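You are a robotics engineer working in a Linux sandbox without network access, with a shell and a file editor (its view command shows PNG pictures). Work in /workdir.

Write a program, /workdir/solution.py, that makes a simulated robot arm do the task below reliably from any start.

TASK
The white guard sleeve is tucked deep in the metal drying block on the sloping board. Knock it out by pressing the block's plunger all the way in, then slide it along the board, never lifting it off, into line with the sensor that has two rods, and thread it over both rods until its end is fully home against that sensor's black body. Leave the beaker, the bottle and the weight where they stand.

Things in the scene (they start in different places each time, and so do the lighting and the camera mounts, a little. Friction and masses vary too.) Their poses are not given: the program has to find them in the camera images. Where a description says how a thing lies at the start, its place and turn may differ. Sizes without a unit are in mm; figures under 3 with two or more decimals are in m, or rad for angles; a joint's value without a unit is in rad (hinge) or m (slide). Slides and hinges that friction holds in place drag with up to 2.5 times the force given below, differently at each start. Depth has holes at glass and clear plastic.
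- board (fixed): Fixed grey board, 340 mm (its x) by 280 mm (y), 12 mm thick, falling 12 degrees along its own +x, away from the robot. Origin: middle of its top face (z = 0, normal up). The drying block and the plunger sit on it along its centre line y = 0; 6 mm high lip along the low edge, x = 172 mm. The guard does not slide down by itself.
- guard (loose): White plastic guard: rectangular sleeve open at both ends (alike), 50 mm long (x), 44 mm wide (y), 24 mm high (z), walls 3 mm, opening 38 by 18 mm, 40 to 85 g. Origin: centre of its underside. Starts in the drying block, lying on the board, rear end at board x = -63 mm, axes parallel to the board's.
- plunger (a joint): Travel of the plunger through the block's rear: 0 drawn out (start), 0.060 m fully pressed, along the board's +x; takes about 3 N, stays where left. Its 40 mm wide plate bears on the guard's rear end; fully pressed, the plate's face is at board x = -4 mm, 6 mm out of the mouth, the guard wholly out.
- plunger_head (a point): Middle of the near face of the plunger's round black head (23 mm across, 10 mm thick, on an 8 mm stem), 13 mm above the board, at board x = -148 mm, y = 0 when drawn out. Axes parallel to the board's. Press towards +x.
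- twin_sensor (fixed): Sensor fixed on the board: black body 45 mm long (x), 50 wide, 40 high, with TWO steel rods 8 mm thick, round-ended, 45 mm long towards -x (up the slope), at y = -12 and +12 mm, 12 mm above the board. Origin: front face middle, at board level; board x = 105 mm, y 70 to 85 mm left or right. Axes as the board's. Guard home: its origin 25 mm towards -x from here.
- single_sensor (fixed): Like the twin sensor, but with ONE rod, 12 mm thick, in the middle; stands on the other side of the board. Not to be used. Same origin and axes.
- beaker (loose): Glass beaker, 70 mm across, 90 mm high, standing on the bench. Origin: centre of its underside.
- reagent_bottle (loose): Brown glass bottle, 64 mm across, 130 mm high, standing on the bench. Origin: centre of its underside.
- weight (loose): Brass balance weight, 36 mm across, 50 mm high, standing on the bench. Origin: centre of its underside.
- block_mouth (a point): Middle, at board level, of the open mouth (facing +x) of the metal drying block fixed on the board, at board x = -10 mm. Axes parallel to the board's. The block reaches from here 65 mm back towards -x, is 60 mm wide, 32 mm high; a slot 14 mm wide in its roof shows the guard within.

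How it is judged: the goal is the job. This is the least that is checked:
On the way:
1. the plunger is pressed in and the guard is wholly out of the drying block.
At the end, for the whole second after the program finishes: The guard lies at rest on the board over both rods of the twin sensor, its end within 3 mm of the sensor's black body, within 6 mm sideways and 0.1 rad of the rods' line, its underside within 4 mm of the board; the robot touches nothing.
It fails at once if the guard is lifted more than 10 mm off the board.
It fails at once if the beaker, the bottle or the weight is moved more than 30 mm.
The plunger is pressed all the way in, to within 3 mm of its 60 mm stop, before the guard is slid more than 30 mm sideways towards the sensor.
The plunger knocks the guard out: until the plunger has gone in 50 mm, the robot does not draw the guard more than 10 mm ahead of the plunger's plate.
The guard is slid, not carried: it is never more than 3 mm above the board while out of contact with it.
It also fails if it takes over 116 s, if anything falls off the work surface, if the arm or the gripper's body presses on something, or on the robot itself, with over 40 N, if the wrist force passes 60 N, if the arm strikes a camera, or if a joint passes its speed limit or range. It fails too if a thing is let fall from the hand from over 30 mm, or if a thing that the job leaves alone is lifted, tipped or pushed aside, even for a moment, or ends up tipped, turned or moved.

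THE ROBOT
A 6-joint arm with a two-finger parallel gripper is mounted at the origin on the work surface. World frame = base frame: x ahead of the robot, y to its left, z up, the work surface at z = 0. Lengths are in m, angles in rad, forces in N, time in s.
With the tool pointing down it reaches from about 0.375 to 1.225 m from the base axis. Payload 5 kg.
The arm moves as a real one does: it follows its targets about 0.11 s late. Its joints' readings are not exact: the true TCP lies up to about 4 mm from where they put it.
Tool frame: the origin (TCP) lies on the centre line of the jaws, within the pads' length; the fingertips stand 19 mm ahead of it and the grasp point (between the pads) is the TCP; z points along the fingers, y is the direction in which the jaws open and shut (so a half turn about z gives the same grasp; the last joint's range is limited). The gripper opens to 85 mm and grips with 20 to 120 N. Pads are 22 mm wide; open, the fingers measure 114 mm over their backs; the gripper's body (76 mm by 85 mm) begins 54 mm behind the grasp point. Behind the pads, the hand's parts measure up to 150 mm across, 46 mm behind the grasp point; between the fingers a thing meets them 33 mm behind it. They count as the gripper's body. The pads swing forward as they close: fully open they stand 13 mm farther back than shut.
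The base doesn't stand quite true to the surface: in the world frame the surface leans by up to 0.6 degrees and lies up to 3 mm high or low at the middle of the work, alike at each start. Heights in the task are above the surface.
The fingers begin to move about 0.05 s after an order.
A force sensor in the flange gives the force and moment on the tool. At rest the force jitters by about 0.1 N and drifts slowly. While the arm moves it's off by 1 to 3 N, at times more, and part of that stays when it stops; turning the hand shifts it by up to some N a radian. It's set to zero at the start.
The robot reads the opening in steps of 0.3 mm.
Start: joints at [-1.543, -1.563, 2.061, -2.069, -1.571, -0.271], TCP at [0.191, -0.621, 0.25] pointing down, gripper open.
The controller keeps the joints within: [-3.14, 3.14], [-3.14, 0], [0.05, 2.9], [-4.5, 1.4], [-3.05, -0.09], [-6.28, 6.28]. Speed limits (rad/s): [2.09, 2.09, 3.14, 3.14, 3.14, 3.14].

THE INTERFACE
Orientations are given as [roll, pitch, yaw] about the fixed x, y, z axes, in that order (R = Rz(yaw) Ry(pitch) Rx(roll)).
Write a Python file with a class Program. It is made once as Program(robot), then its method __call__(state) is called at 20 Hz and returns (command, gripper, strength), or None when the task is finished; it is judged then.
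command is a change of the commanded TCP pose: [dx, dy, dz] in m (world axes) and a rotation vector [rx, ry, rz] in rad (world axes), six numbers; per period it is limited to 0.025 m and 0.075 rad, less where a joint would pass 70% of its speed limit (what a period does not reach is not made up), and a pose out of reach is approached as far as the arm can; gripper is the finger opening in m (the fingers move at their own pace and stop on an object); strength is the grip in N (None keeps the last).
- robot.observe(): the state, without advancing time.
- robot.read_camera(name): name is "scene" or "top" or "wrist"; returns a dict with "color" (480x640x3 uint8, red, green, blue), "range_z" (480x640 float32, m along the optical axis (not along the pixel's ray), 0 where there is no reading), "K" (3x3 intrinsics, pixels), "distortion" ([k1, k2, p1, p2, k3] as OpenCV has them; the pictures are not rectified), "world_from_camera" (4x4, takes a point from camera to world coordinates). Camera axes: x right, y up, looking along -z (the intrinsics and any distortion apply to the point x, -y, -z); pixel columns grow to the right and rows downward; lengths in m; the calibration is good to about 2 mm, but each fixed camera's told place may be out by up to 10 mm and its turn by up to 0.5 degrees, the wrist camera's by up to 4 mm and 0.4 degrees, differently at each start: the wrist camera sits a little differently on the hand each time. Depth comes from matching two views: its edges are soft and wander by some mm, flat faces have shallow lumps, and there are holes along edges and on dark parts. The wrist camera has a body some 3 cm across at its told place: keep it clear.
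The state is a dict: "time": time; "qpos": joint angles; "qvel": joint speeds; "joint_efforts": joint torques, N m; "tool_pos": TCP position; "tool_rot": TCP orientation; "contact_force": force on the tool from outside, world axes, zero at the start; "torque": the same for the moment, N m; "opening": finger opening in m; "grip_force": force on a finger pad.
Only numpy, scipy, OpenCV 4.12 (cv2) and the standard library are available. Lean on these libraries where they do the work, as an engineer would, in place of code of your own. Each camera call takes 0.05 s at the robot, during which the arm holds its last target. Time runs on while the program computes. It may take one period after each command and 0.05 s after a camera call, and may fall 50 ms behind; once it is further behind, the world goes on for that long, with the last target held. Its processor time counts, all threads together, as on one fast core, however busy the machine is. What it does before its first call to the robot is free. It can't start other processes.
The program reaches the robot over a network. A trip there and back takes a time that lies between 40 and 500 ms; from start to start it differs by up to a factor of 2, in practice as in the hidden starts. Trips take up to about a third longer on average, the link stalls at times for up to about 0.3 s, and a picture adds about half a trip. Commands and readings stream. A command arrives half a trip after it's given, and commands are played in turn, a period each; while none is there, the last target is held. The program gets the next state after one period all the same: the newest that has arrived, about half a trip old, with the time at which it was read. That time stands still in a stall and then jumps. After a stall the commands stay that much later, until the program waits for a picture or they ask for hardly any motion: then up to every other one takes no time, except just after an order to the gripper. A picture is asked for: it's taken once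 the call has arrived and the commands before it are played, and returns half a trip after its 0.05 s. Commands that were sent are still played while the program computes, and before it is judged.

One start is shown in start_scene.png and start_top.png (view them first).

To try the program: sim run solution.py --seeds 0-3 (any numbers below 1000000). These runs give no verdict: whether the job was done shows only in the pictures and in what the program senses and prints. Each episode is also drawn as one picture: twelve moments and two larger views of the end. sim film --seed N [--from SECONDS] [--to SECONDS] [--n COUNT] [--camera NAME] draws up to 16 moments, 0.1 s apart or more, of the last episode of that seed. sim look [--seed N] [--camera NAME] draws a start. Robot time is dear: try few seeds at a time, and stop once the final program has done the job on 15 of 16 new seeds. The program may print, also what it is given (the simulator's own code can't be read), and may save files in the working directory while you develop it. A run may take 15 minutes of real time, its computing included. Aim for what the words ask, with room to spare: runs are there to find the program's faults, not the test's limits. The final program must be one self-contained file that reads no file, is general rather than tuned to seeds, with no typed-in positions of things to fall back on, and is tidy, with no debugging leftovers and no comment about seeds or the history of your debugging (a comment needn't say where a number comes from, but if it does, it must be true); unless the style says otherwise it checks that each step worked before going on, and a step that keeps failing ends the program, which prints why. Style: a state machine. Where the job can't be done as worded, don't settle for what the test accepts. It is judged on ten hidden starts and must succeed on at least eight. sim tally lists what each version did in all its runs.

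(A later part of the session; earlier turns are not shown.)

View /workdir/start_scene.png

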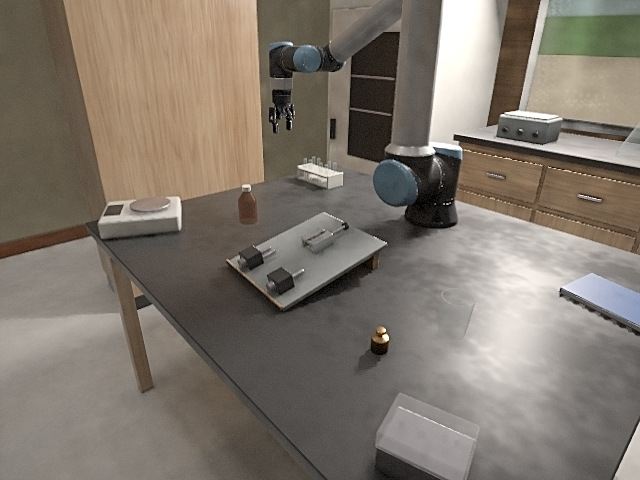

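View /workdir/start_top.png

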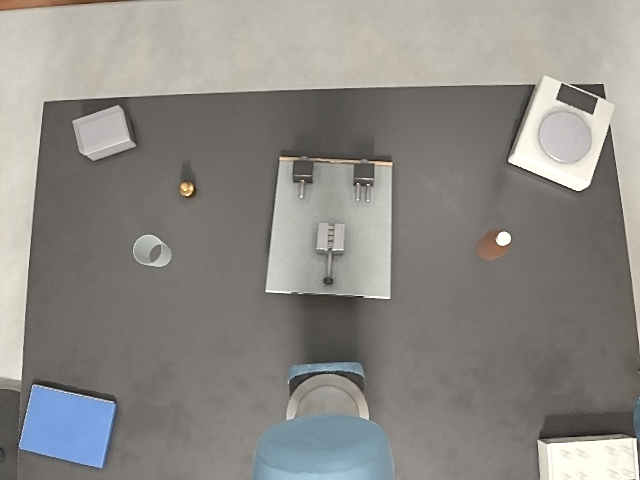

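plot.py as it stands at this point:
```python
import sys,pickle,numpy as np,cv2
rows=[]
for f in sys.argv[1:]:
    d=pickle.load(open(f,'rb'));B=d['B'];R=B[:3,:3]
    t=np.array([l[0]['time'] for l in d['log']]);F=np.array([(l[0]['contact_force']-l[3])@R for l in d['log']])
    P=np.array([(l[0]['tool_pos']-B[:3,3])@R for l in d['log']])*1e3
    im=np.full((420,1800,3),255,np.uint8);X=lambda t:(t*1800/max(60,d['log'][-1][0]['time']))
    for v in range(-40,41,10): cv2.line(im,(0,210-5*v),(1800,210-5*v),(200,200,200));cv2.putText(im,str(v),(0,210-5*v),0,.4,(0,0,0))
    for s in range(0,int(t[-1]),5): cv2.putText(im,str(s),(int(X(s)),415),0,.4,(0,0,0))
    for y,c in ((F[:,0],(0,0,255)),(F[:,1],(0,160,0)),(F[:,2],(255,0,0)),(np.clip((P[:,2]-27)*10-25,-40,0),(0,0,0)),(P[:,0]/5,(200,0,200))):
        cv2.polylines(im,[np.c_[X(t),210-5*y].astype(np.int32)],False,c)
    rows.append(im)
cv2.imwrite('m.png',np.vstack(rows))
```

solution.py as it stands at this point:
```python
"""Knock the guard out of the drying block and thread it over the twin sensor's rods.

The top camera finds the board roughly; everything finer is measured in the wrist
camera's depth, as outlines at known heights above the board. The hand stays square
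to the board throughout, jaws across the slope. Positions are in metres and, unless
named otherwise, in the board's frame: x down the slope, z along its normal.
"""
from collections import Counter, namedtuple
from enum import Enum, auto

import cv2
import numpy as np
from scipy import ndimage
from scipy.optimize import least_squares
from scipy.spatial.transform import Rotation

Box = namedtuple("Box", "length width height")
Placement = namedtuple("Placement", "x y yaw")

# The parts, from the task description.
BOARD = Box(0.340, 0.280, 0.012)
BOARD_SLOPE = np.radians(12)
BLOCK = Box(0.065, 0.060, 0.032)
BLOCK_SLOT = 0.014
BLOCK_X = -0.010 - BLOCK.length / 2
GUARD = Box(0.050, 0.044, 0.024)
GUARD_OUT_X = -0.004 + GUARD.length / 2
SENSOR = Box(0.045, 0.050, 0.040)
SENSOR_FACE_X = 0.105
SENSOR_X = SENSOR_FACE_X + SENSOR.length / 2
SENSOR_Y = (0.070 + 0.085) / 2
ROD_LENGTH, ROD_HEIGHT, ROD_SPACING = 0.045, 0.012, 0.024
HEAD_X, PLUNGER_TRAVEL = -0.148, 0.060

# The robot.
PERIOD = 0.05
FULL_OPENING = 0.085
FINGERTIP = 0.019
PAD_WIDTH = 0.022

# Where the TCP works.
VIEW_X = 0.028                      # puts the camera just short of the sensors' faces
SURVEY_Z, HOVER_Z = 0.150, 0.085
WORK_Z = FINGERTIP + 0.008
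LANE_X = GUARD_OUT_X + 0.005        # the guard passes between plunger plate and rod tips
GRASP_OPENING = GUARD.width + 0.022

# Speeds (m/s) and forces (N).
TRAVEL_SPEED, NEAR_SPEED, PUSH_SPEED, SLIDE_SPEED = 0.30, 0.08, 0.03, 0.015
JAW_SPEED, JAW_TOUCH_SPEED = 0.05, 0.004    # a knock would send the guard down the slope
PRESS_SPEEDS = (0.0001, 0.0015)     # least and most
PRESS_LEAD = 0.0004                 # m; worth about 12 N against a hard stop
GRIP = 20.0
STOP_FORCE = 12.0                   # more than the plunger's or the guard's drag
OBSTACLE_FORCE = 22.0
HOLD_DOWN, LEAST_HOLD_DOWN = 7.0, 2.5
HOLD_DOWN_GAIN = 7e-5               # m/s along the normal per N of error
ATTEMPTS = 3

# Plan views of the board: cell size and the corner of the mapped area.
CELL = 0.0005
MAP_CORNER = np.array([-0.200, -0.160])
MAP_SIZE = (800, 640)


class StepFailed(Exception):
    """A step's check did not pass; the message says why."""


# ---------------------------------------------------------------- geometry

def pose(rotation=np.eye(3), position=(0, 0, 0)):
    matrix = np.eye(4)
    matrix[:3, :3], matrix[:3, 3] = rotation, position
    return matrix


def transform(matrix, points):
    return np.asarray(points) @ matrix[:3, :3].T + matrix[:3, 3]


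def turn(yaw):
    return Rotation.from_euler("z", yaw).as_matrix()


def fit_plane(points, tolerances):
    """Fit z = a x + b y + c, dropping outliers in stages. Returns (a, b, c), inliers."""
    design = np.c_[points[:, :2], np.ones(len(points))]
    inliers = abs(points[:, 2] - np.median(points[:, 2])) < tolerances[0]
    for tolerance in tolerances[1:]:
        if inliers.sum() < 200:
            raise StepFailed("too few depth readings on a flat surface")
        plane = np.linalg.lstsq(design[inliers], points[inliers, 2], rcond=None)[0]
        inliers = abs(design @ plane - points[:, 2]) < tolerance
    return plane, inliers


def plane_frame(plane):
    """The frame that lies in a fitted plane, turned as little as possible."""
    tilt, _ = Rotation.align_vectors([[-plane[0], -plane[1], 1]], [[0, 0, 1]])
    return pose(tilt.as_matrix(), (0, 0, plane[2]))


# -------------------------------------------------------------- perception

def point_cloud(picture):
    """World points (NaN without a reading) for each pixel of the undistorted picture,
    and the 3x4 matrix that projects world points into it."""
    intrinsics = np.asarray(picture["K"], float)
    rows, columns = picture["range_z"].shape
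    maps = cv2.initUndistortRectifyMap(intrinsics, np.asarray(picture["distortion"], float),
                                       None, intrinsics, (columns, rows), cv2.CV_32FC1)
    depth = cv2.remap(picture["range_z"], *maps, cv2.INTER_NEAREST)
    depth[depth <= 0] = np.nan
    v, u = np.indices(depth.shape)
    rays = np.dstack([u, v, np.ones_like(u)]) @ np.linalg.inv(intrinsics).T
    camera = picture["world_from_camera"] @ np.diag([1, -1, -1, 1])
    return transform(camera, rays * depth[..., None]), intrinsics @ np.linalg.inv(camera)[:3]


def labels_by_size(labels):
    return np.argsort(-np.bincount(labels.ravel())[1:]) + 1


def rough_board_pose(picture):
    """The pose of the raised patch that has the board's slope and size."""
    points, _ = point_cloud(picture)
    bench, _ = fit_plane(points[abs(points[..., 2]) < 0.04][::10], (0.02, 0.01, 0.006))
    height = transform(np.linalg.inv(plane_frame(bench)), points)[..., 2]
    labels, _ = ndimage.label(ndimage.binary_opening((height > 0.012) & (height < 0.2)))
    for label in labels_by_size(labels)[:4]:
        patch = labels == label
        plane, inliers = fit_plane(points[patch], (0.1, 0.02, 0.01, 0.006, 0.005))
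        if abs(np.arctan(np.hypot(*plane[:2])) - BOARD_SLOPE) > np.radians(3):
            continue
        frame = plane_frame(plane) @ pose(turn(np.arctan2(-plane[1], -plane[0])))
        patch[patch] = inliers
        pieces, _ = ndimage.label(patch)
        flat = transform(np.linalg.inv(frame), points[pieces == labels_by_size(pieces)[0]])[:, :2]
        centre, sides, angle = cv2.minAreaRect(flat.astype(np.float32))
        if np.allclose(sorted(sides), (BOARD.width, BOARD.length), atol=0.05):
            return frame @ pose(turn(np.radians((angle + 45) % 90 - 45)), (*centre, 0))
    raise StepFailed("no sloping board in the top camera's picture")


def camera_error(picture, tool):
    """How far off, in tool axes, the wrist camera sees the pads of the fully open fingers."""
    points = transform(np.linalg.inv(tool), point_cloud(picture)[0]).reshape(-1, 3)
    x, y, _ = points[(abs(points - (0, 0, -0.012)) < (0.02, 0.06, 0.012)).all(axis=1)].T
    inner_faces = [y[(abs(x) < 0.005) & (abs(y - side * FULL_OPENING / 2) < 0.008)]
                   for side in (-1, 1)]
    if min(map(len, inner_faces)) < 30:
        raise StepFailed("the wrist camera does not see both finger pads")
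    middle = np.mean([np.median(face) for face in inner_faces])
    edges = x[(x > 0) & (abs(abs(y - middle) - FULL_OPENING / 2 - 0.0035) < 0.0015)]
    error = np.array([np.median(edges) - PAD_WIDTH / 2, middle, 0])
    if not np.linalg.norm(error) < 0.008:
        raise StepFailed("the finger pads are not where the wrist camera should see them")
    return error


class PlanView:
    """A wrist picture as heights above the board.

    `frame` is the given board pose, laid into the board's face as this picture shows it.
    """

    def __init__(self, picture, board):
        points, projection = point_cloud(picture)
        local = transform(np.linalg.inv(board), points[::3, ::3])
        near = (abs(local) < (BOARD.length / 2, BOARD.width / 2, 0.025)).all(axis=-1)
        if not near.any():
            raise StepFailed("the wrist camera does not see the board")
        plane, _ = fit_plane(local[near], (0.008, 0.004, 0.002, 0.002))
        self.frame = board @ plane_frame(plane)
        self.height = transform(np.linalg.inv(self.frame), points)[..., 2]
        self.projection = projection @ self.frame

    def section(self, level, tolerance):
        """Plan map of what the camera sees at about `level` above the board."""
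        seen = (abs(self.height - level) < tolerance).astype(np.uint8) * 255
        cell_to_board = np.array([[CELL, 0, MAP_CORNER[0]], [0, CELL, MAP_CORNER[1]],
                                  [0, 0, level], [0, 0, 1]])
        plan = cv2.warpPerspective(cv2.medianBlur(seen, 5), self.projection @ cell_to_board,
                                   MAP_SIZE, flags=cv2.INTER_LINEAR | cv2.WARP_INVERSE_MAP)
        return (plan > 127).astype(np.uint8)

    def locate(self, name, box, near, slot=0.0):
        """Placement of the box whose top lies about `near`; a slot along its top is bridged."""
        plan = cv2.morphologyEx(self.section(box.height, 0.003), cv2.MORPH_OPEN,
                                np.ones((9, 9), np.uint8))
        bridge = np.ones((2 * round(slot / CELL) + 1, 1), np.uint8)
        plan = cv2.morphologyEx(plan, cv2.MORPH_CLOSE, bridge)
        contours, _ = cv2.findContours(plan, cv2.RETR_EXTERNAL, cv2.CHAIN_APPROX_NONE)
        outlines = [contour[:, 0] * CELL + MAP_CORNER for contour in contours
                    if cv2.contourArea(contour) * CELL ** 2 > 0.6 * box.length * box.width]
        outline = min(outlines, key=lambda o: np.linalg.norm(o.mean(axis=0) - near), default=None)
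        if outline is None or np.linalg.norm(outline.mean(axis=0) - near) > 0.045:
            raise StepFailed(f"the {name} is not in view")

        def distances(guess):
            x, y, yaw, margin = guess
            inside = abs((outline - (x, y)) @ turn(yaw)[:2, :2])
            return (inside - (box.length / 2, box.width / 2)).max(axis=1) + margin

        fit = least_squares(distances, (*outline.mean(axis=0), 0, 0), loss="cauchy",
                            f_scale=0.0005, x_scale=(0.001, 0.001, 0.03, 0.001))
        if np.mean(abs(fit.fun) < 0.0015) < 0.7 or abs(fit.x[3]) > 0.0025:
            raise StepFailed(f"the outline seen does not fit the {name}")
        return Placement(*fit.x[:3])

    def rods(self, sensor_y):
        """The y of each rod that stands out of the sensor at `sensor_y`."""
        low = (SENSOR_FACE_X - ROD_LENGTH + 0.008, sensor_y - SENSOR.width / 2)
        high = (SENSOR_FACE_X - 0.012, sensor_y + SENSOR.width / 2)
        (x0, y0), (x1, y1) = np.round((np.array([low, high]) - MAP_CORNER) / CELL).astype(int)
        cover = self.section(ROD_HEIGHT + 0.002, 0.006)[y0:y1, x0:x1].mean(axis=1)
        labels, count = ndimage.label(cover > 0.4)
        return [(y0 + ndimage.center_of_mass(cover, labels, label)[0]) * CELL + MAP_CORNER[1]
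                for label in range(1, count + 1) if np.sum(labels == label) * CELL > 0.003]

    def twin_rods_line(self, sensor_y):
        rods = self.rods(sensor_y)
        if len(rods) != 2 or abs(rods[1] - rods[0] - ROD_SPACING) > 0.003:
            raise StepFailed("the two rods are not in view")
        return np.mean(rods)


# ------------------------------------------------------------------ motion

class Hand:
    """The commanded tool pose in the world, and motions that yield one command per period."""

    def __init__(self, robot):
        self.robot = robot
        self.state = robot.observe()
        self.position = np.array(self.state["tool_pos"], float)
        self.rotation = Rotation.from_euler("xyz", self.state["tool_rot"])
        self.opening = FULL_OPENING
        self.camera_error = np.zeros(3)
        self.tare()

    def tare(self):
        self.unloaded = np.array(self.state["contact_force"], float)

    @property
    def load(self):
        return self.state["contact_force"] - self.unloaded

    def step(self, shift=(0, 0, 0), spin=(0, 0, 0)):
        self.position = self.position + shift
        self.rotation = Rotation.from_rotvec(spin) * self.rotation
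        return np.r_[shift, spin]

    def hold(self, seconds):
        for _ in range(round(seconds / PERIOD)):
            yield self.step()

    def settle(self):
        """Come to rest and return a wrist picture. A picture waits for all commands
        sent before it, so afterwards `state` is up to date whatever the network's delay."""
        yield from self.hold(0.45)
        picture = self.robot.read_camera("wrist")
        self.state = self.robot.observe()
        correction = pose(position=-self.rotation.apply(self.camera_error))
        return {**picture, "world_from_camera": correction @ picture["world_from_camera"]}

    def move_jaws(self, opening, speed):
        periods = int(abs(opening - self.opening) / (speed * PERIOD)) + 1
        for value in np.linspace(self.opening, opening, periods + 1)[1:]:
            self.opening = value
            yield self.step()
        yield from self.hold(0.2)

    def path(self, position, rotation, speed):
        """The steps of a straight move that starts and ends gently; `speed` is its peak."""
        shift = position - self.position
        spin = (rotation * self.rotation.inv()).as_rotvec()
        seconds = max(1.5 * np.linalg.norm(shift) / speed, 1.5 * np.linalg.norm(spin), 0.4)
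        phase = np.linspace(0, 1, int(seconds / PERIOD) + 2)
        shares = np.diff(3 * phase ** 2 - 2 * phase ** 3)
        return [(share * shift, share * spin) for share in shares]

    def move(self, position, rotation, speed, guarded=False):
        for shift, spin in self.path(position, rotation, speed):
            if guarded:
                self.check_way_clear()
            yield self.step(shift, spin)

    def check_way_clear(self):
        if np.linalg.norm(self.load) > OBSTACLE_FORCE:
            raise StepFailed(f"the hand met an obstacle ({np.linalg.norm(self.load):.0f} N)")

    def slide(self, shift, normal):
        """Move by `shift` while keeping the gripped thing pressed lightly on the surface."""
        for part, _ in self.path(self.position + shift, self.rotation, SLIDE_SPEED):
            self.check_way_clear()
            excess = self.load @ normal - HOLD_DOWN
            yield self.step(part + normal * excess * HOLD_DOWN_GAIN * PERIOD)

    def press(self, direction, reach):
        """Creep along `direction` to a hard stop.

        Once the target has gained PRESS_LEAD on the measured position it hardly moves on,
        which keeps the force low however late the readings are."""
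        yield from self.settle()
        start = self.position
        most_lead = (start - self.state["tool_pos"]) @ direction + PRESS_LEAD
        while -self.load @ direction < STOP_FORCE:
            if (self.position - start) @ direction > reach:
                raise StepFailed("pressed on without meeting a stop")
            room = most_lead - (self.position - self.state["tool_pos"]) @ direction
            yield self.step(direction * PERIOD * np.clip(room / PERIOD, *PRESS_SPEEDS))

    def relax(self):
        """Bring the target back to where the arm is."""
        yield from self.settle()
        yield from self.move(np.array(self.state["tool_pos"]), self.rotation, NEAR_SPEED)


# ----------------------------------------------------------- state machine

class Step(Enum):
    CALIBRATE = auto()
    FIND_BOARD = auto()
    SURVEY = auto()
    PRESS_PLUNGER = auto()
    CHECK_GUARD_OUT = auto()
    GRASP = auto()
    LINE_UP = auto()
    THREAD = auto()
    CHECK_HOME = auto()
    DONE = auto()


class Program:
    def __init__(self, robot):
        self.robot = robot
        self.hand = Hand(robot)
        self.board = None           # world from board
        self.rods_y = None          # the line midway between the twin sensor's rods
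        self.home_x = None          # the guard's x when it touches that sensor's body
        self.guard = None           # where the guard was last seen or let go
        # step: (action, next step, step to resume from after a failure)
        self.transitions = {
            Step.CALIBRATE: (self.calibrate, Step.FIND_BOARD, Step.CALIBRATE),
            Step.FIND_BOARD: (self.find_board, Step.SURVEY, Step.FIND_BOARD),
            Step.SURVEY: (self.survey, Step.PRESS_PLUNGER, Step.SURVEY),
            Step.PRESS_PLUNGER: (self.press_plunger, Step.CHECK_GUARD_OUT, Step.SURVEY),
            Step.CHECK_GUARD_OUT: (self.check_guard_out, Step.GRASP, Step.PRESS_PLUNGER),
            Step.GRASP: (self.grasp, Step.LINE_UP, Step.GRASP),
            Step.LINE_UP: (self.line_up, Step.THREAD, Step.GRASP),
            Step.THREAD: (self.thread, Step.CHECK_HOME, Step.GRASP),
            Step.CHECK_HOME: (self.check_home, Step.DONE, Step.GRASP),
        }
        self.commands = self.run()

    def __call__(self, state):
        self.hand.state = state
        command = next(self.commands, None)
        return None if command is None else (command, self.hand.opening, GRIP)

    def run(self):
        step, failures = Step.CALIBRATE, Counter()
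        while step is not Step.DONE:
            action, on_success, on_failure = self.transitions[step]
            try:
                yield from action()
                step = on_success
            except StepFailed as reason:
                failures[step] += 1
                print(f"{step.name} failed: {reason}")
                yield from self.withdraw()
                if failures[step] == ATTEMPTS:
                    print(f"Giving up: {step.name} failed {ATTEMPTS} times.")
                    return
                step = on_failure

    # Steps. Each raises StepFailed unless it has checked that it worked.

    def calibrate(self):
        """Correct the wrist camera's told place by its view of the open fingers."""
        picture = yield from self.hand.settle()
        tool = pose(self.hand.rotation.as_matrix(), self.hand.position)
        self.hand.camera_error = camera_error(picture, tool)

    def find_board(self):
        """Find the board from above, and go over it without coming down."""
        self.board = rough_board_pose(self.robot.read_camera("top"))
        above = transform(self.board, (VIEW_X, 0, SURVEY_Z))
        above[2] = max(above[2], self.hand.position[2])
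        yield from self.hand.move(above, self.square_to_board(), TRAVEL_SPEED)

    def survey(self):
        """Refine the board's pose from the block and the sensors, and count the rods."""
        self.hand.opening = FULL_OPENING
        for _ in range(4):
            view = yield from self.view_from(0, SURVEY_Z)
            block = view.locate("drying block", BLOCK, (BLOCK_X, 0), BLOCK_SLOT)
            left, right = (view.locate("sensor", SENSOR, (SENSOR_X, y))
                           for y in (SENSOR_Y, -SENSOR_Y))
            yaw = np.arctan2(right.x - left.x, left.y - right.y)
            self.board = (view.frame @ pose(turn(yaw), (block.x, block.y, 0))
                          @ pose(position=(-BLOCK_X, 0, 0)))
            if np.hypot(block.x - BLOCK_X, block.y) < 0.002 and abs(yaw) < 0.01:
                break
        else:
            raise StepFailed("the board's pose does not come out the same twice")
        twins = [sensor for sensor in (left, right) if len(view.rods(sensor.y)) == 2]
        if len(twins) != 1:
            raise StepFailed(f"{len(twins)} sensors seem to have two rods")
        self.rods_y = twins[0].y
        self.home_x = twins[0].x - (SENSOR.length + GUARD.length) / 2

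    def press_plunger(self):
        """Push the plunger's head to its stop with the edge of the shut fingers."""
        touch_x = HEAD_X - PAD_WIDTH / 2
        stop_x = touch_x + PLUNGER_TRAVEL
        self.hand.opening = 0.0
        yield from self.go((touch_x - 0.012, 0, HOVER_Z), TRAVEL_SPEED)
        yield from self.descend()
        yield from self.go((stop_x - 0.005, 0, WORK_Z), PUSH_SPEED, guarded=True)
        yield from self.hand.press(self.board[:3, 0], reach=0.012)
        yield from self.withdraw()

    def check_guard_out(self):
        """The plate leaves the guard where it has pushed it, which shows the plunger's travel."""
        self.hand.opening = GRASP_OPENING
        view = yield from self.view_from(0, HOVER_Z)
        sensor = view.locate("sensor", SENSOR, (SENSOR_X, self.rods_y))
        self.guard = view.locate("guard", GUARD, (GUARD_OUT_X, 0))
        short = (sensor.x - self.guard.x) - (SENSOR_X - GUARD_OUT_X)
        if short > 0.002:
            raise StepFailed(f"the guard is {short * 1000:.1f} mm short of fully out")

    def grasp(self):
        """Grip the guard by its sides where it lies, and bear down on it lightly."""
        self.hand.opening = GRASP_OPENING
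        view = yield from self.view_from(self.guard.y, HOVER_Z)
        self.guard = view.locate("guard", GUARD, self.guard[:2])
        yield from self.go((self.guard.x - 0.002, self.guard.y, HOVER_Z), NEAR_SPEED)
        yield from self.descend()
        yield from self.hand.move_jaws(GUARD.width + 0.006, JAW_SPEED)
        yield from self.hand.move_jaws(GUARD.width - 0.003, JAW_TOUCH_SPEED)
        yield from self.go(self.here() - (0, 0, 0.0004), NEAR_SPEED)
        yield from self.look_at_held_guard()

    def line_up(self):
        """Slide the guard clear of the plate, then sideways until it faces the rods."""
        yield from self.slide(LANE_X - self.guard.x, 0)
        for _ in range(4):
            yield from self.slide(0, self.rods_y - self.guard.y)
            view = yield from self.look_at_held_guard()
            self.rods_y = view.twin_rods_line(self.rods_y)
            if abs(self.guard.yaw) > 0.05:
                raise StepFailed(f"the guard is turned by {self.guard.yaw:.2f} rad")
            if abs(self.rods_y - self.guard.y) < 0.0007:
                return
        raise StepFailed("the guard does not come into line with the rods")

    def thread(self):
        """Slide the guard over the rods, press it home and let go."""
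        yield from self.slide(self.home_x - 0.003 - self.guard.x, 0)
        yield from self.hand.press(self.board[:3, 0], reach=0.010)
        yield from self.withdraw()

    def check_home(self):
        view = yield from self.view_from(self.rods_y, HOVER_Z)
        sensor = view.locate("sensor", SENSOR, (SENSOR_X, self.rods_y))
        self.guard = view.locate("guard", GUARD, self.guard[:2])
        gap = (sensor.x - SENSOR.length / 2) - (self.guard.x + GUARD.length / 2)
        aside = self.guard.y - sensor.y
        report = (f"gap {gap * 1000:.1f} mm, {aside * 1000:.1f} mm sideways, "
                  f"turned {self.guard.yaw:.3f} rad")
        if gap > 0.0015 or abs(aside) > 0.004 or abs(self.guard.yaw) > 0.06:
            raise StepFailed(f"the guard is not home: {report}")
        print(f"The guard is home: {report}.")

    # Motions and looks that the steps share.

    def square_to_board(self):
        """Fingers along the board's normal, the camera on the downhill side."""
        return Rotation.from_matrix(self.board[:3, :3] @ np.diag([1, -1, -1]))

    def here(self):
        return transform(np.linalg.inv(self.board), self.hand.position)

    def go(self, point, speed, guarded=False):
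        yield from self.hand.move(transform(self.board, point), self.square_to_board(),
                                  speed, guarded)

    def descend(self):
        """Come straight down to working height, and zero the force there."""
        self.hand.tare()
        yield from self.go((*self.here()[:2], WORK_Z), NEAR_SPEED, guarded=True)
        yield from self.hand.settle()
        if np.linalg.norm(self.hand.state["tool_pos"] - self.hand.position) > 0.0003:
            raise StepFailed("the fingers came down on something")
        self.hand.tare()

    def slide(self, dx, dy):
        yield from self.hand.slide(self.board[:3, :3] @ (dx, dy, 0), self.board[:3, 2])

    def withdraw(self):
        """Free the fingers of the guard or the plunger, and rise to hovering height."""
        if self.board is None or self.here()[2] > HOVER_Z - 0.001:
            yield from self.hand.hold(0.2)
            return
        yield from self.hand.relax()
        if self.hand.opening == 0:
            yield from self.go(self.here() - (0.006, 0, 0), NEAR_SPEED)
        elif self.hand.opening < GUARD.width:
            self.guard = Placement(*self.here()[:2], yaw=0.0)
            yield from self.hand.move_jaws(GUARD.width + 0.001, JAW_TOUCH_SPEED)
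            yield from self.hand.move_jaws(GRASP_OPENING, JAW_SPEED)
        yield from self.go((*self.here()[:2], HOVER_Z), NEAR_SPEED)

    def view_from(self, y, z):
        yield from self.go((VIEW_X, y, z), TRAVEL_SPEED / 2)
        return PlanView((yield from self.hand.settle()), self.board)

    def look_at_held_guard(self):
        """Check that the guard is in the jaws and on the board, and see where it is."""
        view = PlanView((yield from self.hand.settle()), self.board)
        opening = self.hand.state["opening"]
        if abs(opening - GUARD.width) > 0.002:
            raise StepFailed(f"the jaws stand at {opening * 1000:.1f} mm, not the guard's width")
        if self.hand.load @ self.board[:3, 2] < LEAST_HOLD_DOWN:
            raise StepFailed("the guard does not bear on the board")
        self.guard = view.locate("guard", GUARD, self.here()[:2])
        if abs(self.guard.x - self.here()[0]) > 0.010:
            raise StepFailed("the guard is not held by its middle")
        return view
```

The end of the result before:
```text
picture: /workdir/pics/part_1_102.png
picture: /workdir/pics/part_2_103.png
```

```bash
cd /workdir; python3 -c "
import pickle,glob,cv2,numpy as np
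rows=[]
for f in sorted(glob.glob('data/r_*')):
    d=pickle.load(open(f,'rb')); print([round(t,1) for t,p in d['pics']])
    rows.append(np.hstack([p['color'][...,::-1] for t,p in d['pics'][1:4]]))
cv2.imwrite('m2.png',np.vstack(rows))"; sim film --seed 102 --from 0 --to 4.5 --n 16 --camera top
```

View /workdir/m2.png

```text
[0.7, 6.2, 7.7, 10.8, 15.1, 22.7, 27.0]
[0.7, 6.8, 8.2, 11.3, 15.5, 22.2, 26.3]
picture: /workdir/pics/part_3_102.png
```

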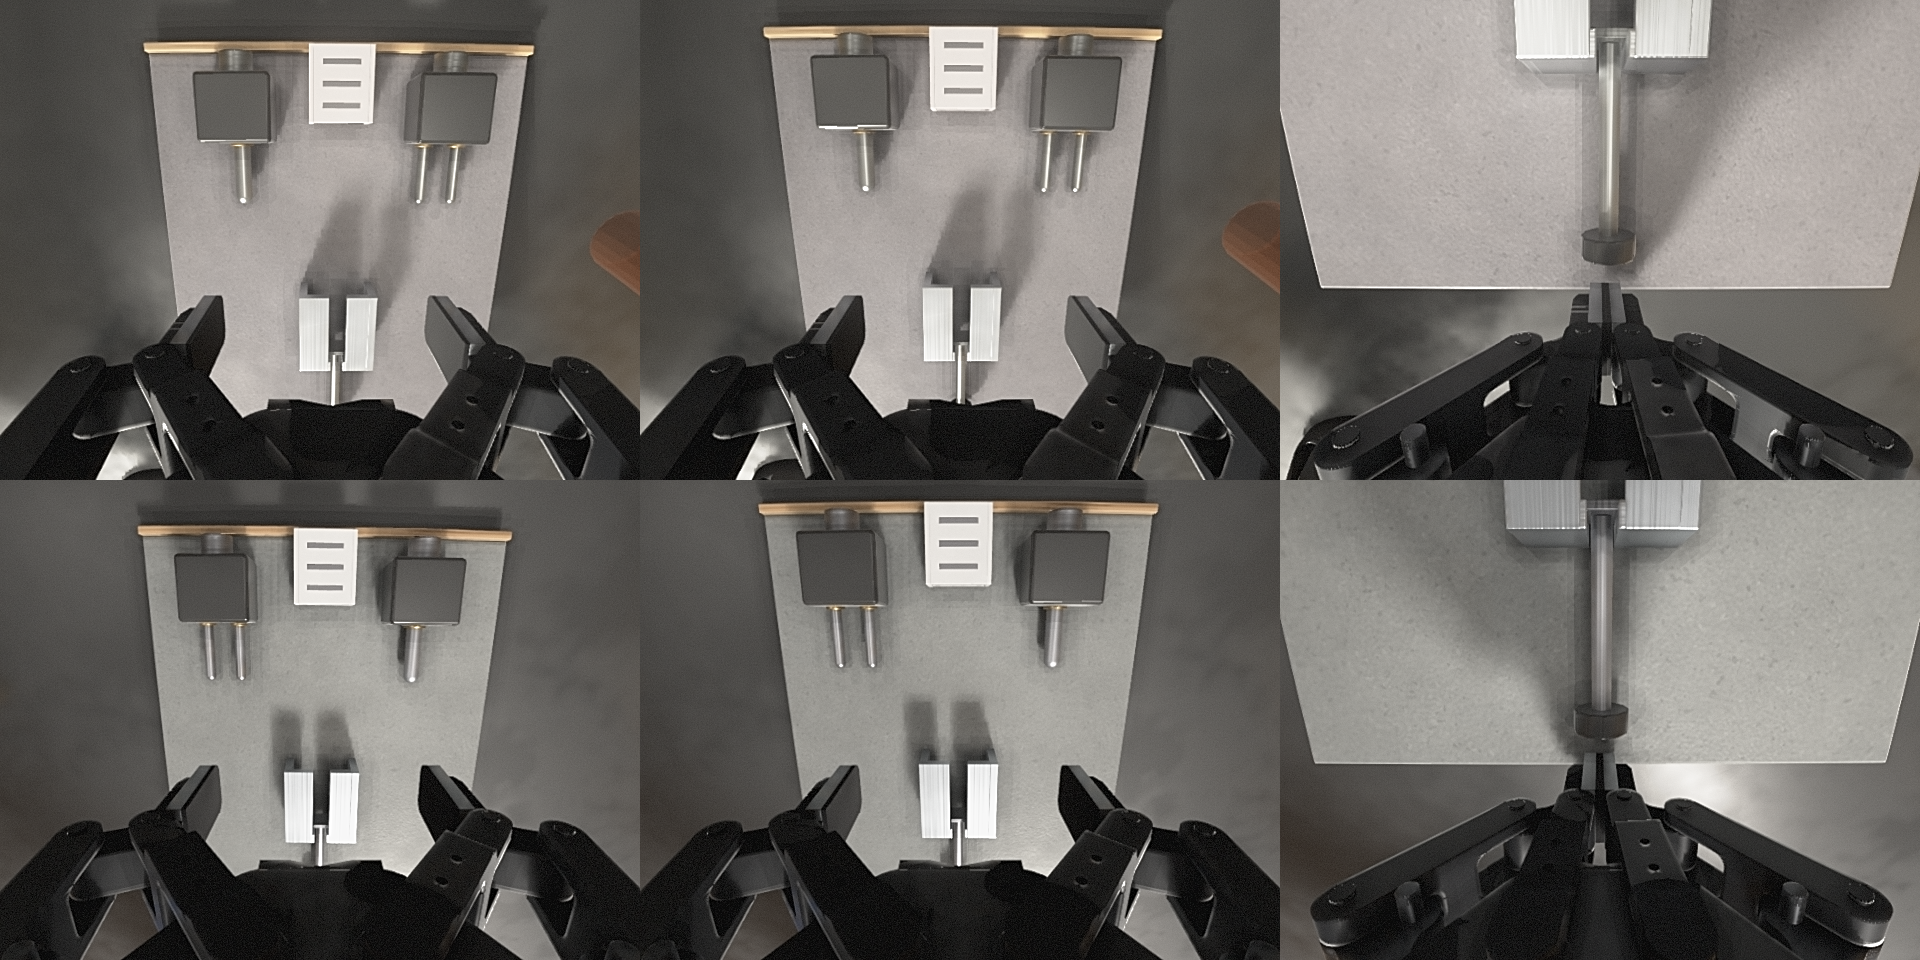

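View /workdir/pics/part_3_102.png

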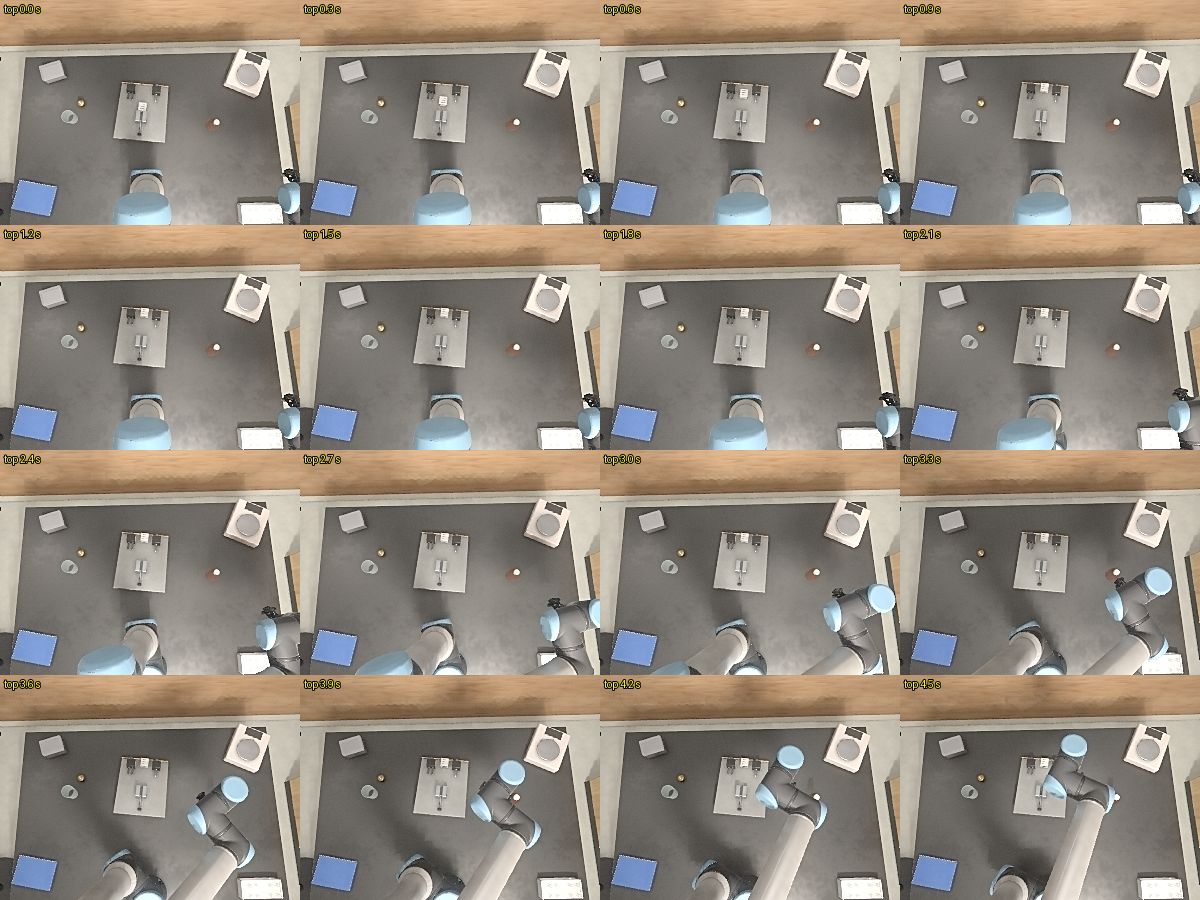

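```bash
cd /workdir; python3 - <<'E'
s=open('solution.py').read()
def rep(a,b):
    global s
    assert s.count(a)==1,a
    s=s.replace(a,b)
rep('''named otherwise, in the board's frame: x down the slope, z along its normal.
''','''named otherwise, in the board's frame: x down the slope, z along its normal.

On a slippery board the guard can run down to the lip by itself. The plunger is then
pressed all the same, and the guard is slid back up from where it has come to rest.
''')
rep('''PAD_WIDTH = 0.022
''','''PAD_WIDTH = 0.022
FINGER_THICKNESS = (0.114 - FULL_OPENING) / 2
''')
rep("GRASP_OPENING = GUARD.width + 0.022","GRASP_OPENING = GUARD.width + 0.008  # narrow enough to fit between the two sensors")
rep('''    `frame` is the given board pose, laid into the board's face as this picture shows it.
    """

    def __init__(self, picture, board):''','''    `frame` is the given board pose, laid into the board's face as this picture shows it;
    the face is sought within `doubt` of that pose.
    """

    def __init__(self, picture, board, doubt=0.008):''')
rep("BOARD.width / 2, 0.025))","BOARD.width / 2, doubt))")
rep("def locate(self, name, box, near, slot=0.0):","def locate(self, name, box, near, within=0.045, slot=0.0):")
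rep("- near) > 0.045:","- near) > within:")
rep("(BLOCK_X, 0), BLOCK_SLOT)","(BLOCK_X, 0), slot=BLOCK_SLOT)")
rep('''        self.rods_y = None  ''','''        self.sensors = ()           # both sensors' placements
        self.rods_y = None  ''')
rep("            view = yield from self.view_from(0, SURVEY_Z)\n","            view = yield from self.view_from((VIEW_X, 0, SURVEY_Z), doubt=0.025)\n")
rep('''        twins = [sensor for sensor in (left, right) if''','''        self.sensors = (left, right)
        twins = [sensor for sensor in self.sensors if''')
rep('''reach=0.012)
''','''reach=0.012)
        short = stop_x - transform(np.linalg.inv(self.board), self.hand.state["tool_pos"])[0]
        if short > 0.0025:
            raise StepFailed(f"the plunger stopped {short * 1000:.1f} mm short of its travel")
''')
a=s.index('    def check_guard_out');b=s.index('        yield from self.descend()\n        yield from self.hand.move_jaws')
s=s[:a]+'''    def check_guard_out(self):
        """Find the guard, anywhere on the board clear of the block."""
        self.hand.opening = FULL_OPENING
        view = yield from self.view_from((VIEW_X, 0, SURVEY_Z))
        self.guard = view.locate("guard", GUARD, (GUARD_OUT_X, 0), within=BOARD.length / 2)
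        if self.guard.x - GUARD.length / 2 < MOUTH_X + 0.001:
            raise StepFailed("the guard is not wholly out of the block")
        beyond = self.guard.x - GUARD_OUT_X
        if beyond > 0.010:
            print(f"The guard has slid by itself to {beyond * 1000:.0f} mm beyond the "
                  "plunger's plate; fetching it from there.")

    def grasp(self):
        """Grip the guard by its sides where it lies, and bear down on it lightly."""
        self.hand.opening = GRASP_OPENING
        yield from self.watch_guard_until_still()
        x, y = self.guard.x - 0.002, self.guard.y
        for sensor in self.sensors:
            if (abs(x - sensor.x) < (SENSOR.length + PAD_WIDTH) / 2 and
                    abs(y - sensor.y) < (SENSOR.width + GRASP_OPENING) / 2 + FINGER_THICKNESS):
                raise StepFailed("no room for a finger between the guard and a sensor")
        yield from self.go((x, y, HOVER_Z), NEAR_SPEED)
'''+s[b:]
rep('''        yield from self.hand.move_jaws(GUARD.width + 0.006, JAW_SPEED)
''','')
rep('''            yield from self.hand.move_jaws(GUARD.width + 0.001, JAW_TOUCH_SPEED)
            yield from self.hand.move_jaws(GRASP_OPENING, JAW_SPEED)
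''','''            yield from self.hand.move_jaws(GRASP_OPENING)
''')
rep("GUARD.width - 0.003, JAW_TOUCH_SPEED)","GUARD.width - 0.003)")
rep("def move_jaws(self, opening, speed):","def move_jaws(self, opening):")
rep("/ (speed * PERIOD)) + 1","/ (JAW_SPEED * PERIOD)) + 1")
rep("JAW_SPEED, JAW_TOUCH_SPEED = 0.05, 0.004    # a knock","JAW_SPEED = 0.004                   # a knock")
rep("BLOCK_X = -0.010 - BLOCK.length / 2","MOUTH_X = -0.010\nBLOCK_X = MOUTH_X - BLOCK.length / 2")
rep('"""Slide the guard clear of the plate, then sideways until it faces the rods."""','"""Slide the guard into the free lane, then sideways until it faces the rods."""')
rep("self.view_from(self.rods_y, HOVER_Z)","self.view_from((VIEW_X, self.rods_y, HOVER_Z))")
rep('''    def view_from(self, y, z):
        yield from self.go((VIEW_X, y, z), TRAVEL_SPEED / 2)
        return PlanView((yield from self.hand.settle()), self.board)
''','''    def view_from(self, point, **options):
        yield from self.go(point, TRAVEL_SPEED / 2)
        return PlanView((yield from self.hand.settle()), self.board, **options)

    def watch_guard_until_still(self):
        """Look down on the guard until two pictures in a row show it in the same place."""
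        for look in range(10):
            before = self.guard
            view = yield from self.view_from((max(VIEW_X, before.x - 0.055), before.y, HOVER_Z))
            self.guard = view.locate("guard", GUARD, before[:2], within=BOARD.length / 2)
            if look > 0 and abs(self.guard.x - before.x) < 0.001:
                return
        raise StepFailed("the guard does not come to rest")
''')
rep("Step.GRASP: (self.grasp, Step.LINE_UP, Step.GRASP)","Step.GRASP: (self.grasp, Step.LINE_UP, Step.CHECK_GUARD_OUT)")
open('solution.py','w').write(s)
E
rm data/r_*; cat solution.py dbg_tail.py > dbg.py; sim run dbg.py --seeds 102-103;  python3 plot.py data/r_*; python3 -c "
import pickle,glob,cv2,numpy as np
rows=[]
for f in sorted(glob.glob('data/r_*')):
    d=pickle.load(open(f,'rb')); print([round(t,1) for t,p in d['pics']])
    rows.append(np.hstack([d['pics'][i][1]['color'][...,::-1] for i in (9,10,-1)]))
cv2.imwrite('m2.png',np.vstack(rows))"
```

View /workdir/m.png

View /workdir/m2.png

```text
seed 102: ran (78.19 s, 1.07 s of it while the program computed)
  peaks (forces smoothed over 0.04 s; joint_speed as a share of its limit): {'wrist_N': 20.51, 'joint_speed': 0.28}
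  printed:
    0.0 CALIBRATE rods_y None
    0.7 FIND_BOARD rods_y None
    5.2 SURVEY rods_y None
       sensor 114.9 71.2   sensor 112.8 -73.5   sensor 126.7 75.8   sensor 126.7 -68.98.2 PRESS_PLUNGER rods_y 0.07583444568225443
    24.2 CHECK_GUARD_OUT rods_y 0.07583444568225443
       guard 143.3 0.4 -0.19deg
    The guard has slid by itself to 122 mm beyond the plunger's plate; fetching it from there.
    26.6 GRASP rods_y 0.07583444568225443
       guard 143.7 0.4 0.10deg
       guard 144.1 0.4 0.01deg
       guard 144.3 0.5 0.02deg
    37.2 LINE_UP rods_y 0.07583444568225443
       guard 26.5 75.8 0.29deg
       guard 26.5 76.7 0.50deg
    59.0 THREAD rods_y 0.0768289067646753
    75.2 CHECK_HOME rods_y 0.0768289067646753
       sensor 126.0 76.8   guard 79.1 76.4 0.03deg
    The guard is home: gap -0.6 mm, -0.4 mm sideways, turned 0.001 rad.
    data/r_577833.pkl [ 1.2 -0.9  0. ] plunger stop -98.9 [0.57783392 0.02936473 0.04500421] -6.502918361131491
seed 103: ran (79.88 s, 1.06 s of it while the program computed)
  peaks (forces smoothed over 0.04 s; joint_speed as a share of its limit): {'wrist_N': 20.25, 'joint_speed': 0.27}
  printed:
    0.0 CALIBRATE rods_y None
    0.7 FIND_BOARD rods_y None
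    4.5 SURVEY rods_y None
       sensor 117.3 57.5   sensor 117.6 -86.5   sensor 126.9 70.0   sensor 126.0 -73.87.7 PRESS_PLUNGER rods_y -0.07383931229668003
    24.8 CHECK_GUARD_OUT rods_y -0.07383931229668003
       guard 143.9 0.9 0.22deg
    The guard has slid by itself to 123 mm beyond the plunger's plate; fetching it from there.
    27.2 GRASP rods_y -0.07383931229668003
       guard 143.3 0.5 -0.33deg
       guard 143.1 0.5 -0.42deg
       guard 144.3 0.4 0.18deg
    37.9 LINE_UP rods_y -0.07383931229668003
       guard 26.3 -74.1 0.41deg
    58.3 THREAD rods_y -0.07457919330183435
    76.9 CHECK_HOME rods_y -0.07457919330183435
       sensor 127.4 -74.3   guard 80.3 -74.2 -0.53deg
    The guard is home: gap -0.4 mm, 0.1 mm sideways, turned -0.009 rad.
    data/r_524592.pkl [-1.8  1.5  0. ] plunger stop -98.3 [ 0.52459248 -0.14097665  0.0475869 ] 11.35091747290497
seed 102 drawn, picture: /workdir/pics/film_20_102.png
seed 103 drawn, picture: /workdir/pics/film_20_103.png
2 run
[0.7, 6.2, 7.7, 10.8, 15.1, 22.8, 27.2, 28.9, 30.4, 33.5, 37.9, 58.3, 64.3, 72.3, 78.3]
[0.7, 6.8, 8.2, 11.3, 15.6, 22.2, 26.6, 28.4, 29.8, 32.9, 37.2, 57.5, 59.0, 64.9, 70.6, 76.5]
```

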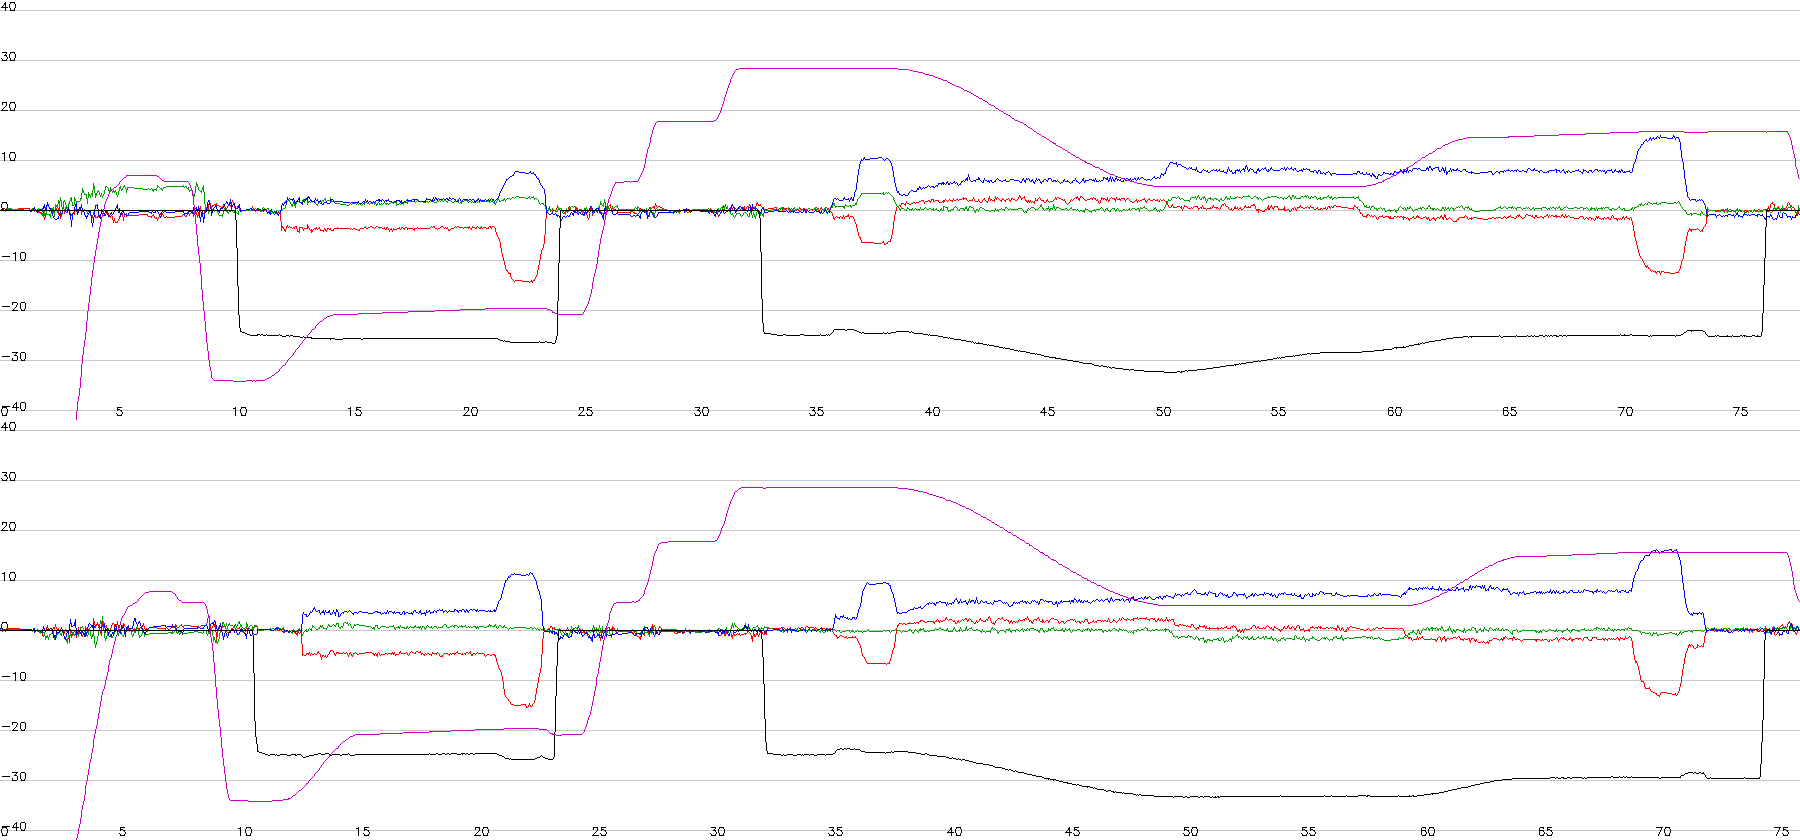

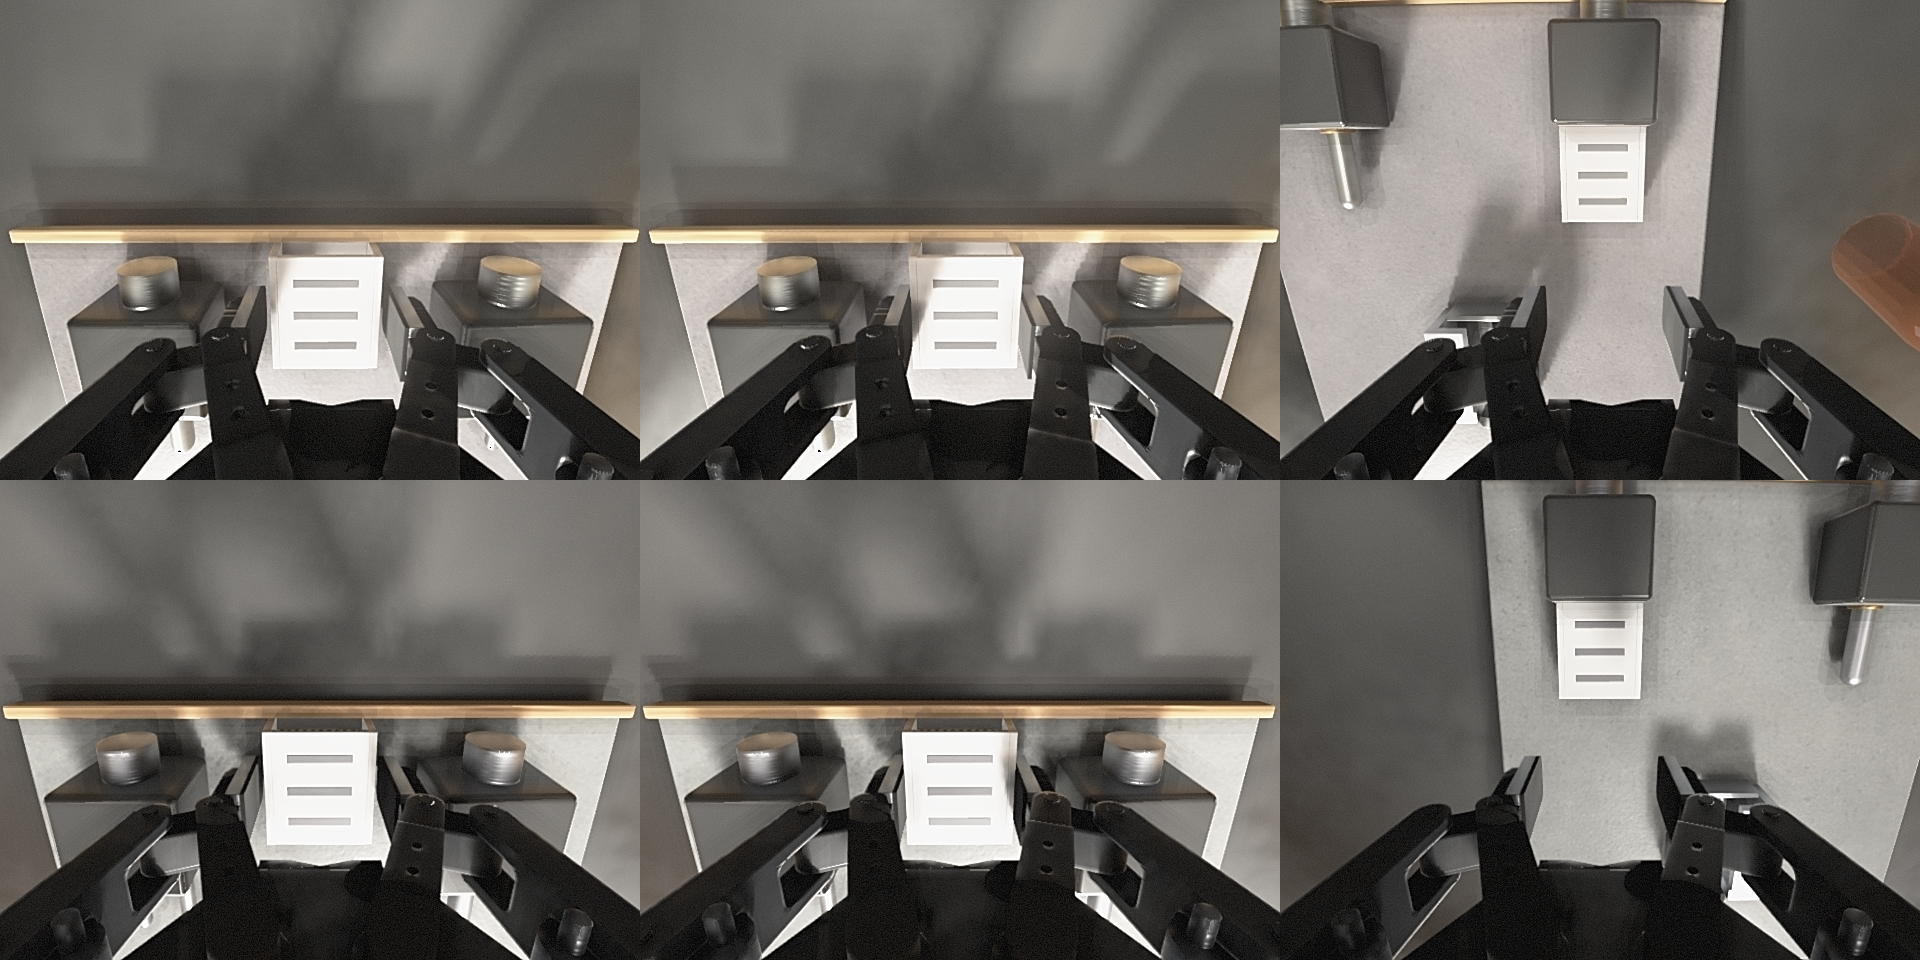

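```bash
cd /workdir; python3 - <<'E'
s=open('solution.py').read()
a='''            print(f"The guard has slid by itself to {beyond * 1000:.0f} mm beyond the "
                  "plunger's plate; fetching it from there.")'''
assert a in s
s=s.replace(a,'''            print(f"The guard lies {beyond * 1000:.0f} mm farther down than the plunger "
                  "can push it; fetching it from there.")''')
open('solution.py','w').write(s)
E
sim run solution.py --seeds 200-205
```

```text
seed 200: ran (78.26 s, 1.12 s of it while the program computed)
  peaks (forces smoothed over 0.04 s; joint_speed as a share of its limit): {'wrist_N': 20.1, 'joint_speed': 0.28}
  printed:
    The guard lies 122 mm farther down than the plunger can push it; fetching it from there.
    The guard is home: gap -0.6 mm, -0.3 mm sideways, turned 0.001 rad.
seed 201: ran (62.81 s, 0.67 s of it while the program computed)
  peaks (forces smoothed over 0.04 s; joint_speed as a share of its limit): {'wrist_N': 20.59, 'joint_speed': 0.28}
  printed:
    The guard is home: gap 0.2 mm, -0.8 mm sideways, turned 0.003 rad.
seed 202: ran (61.38 s, 0.69 s of it while the program computed)
  peaks (forces smoothed over 0.04 s; joint_speed as a share of its limit): {'wrist_N': 22.0, 'joint_speed': 0.29}
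  printed:
    The guard is home: gap -0.8 mm, 0.0 mm sideways, turned 0.000 rad.
seed 203: ran (64.98 s, 0.61 s of it while the program computed)
  peaks (forces smoothed over 0.04 s; joint_speed as a share of its limit): {'wrist_N': 20.53, 'joint_speed': 0.26}
  printed:
    The guard is home: gap -0.5 mm, -0.4 mm sideways, turned 0.004 rad.
seed 204: ran (64.68 s, 1.07 s of it while the program computed)
  peaks (forces smoothed over 0.04 s; joint_speed as a share of its limit): {'wrist_N': 22.42, 'joint_speed': 0.3}
  printed:
    The guard is home: gap -1.2 mm, -0.3 mm sideways, turned 0.004 rad.
seed 205: ran (62.84 s, 1.22 s of it while the program computed)
  peaks (forces smoothed over 0.04 s; joint_speed as a share of its limit): {'wrist_N': 19.82, 'joint_speed': 0.25}
  printed:
    The guard is home: gap -0.3 mm, -0.9 mm sideways, turned -0.002 rad.
seed 200 drawn, picture: /workdir/pics/film_26_200.png
seed 201 drawn, picture: /workdir/pics/film_26_201.png
seed 202 drawn, picture: /workdir/pics/film_26_202.png
seed 203 drawn, picture: /workdir/pics/film_26_203.png
seed 204 drawn, picture: /workdir/pics/film_26_204.png
seed 205 drawn, picture: /workdir/pics/film_26_205.png
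6 run
```

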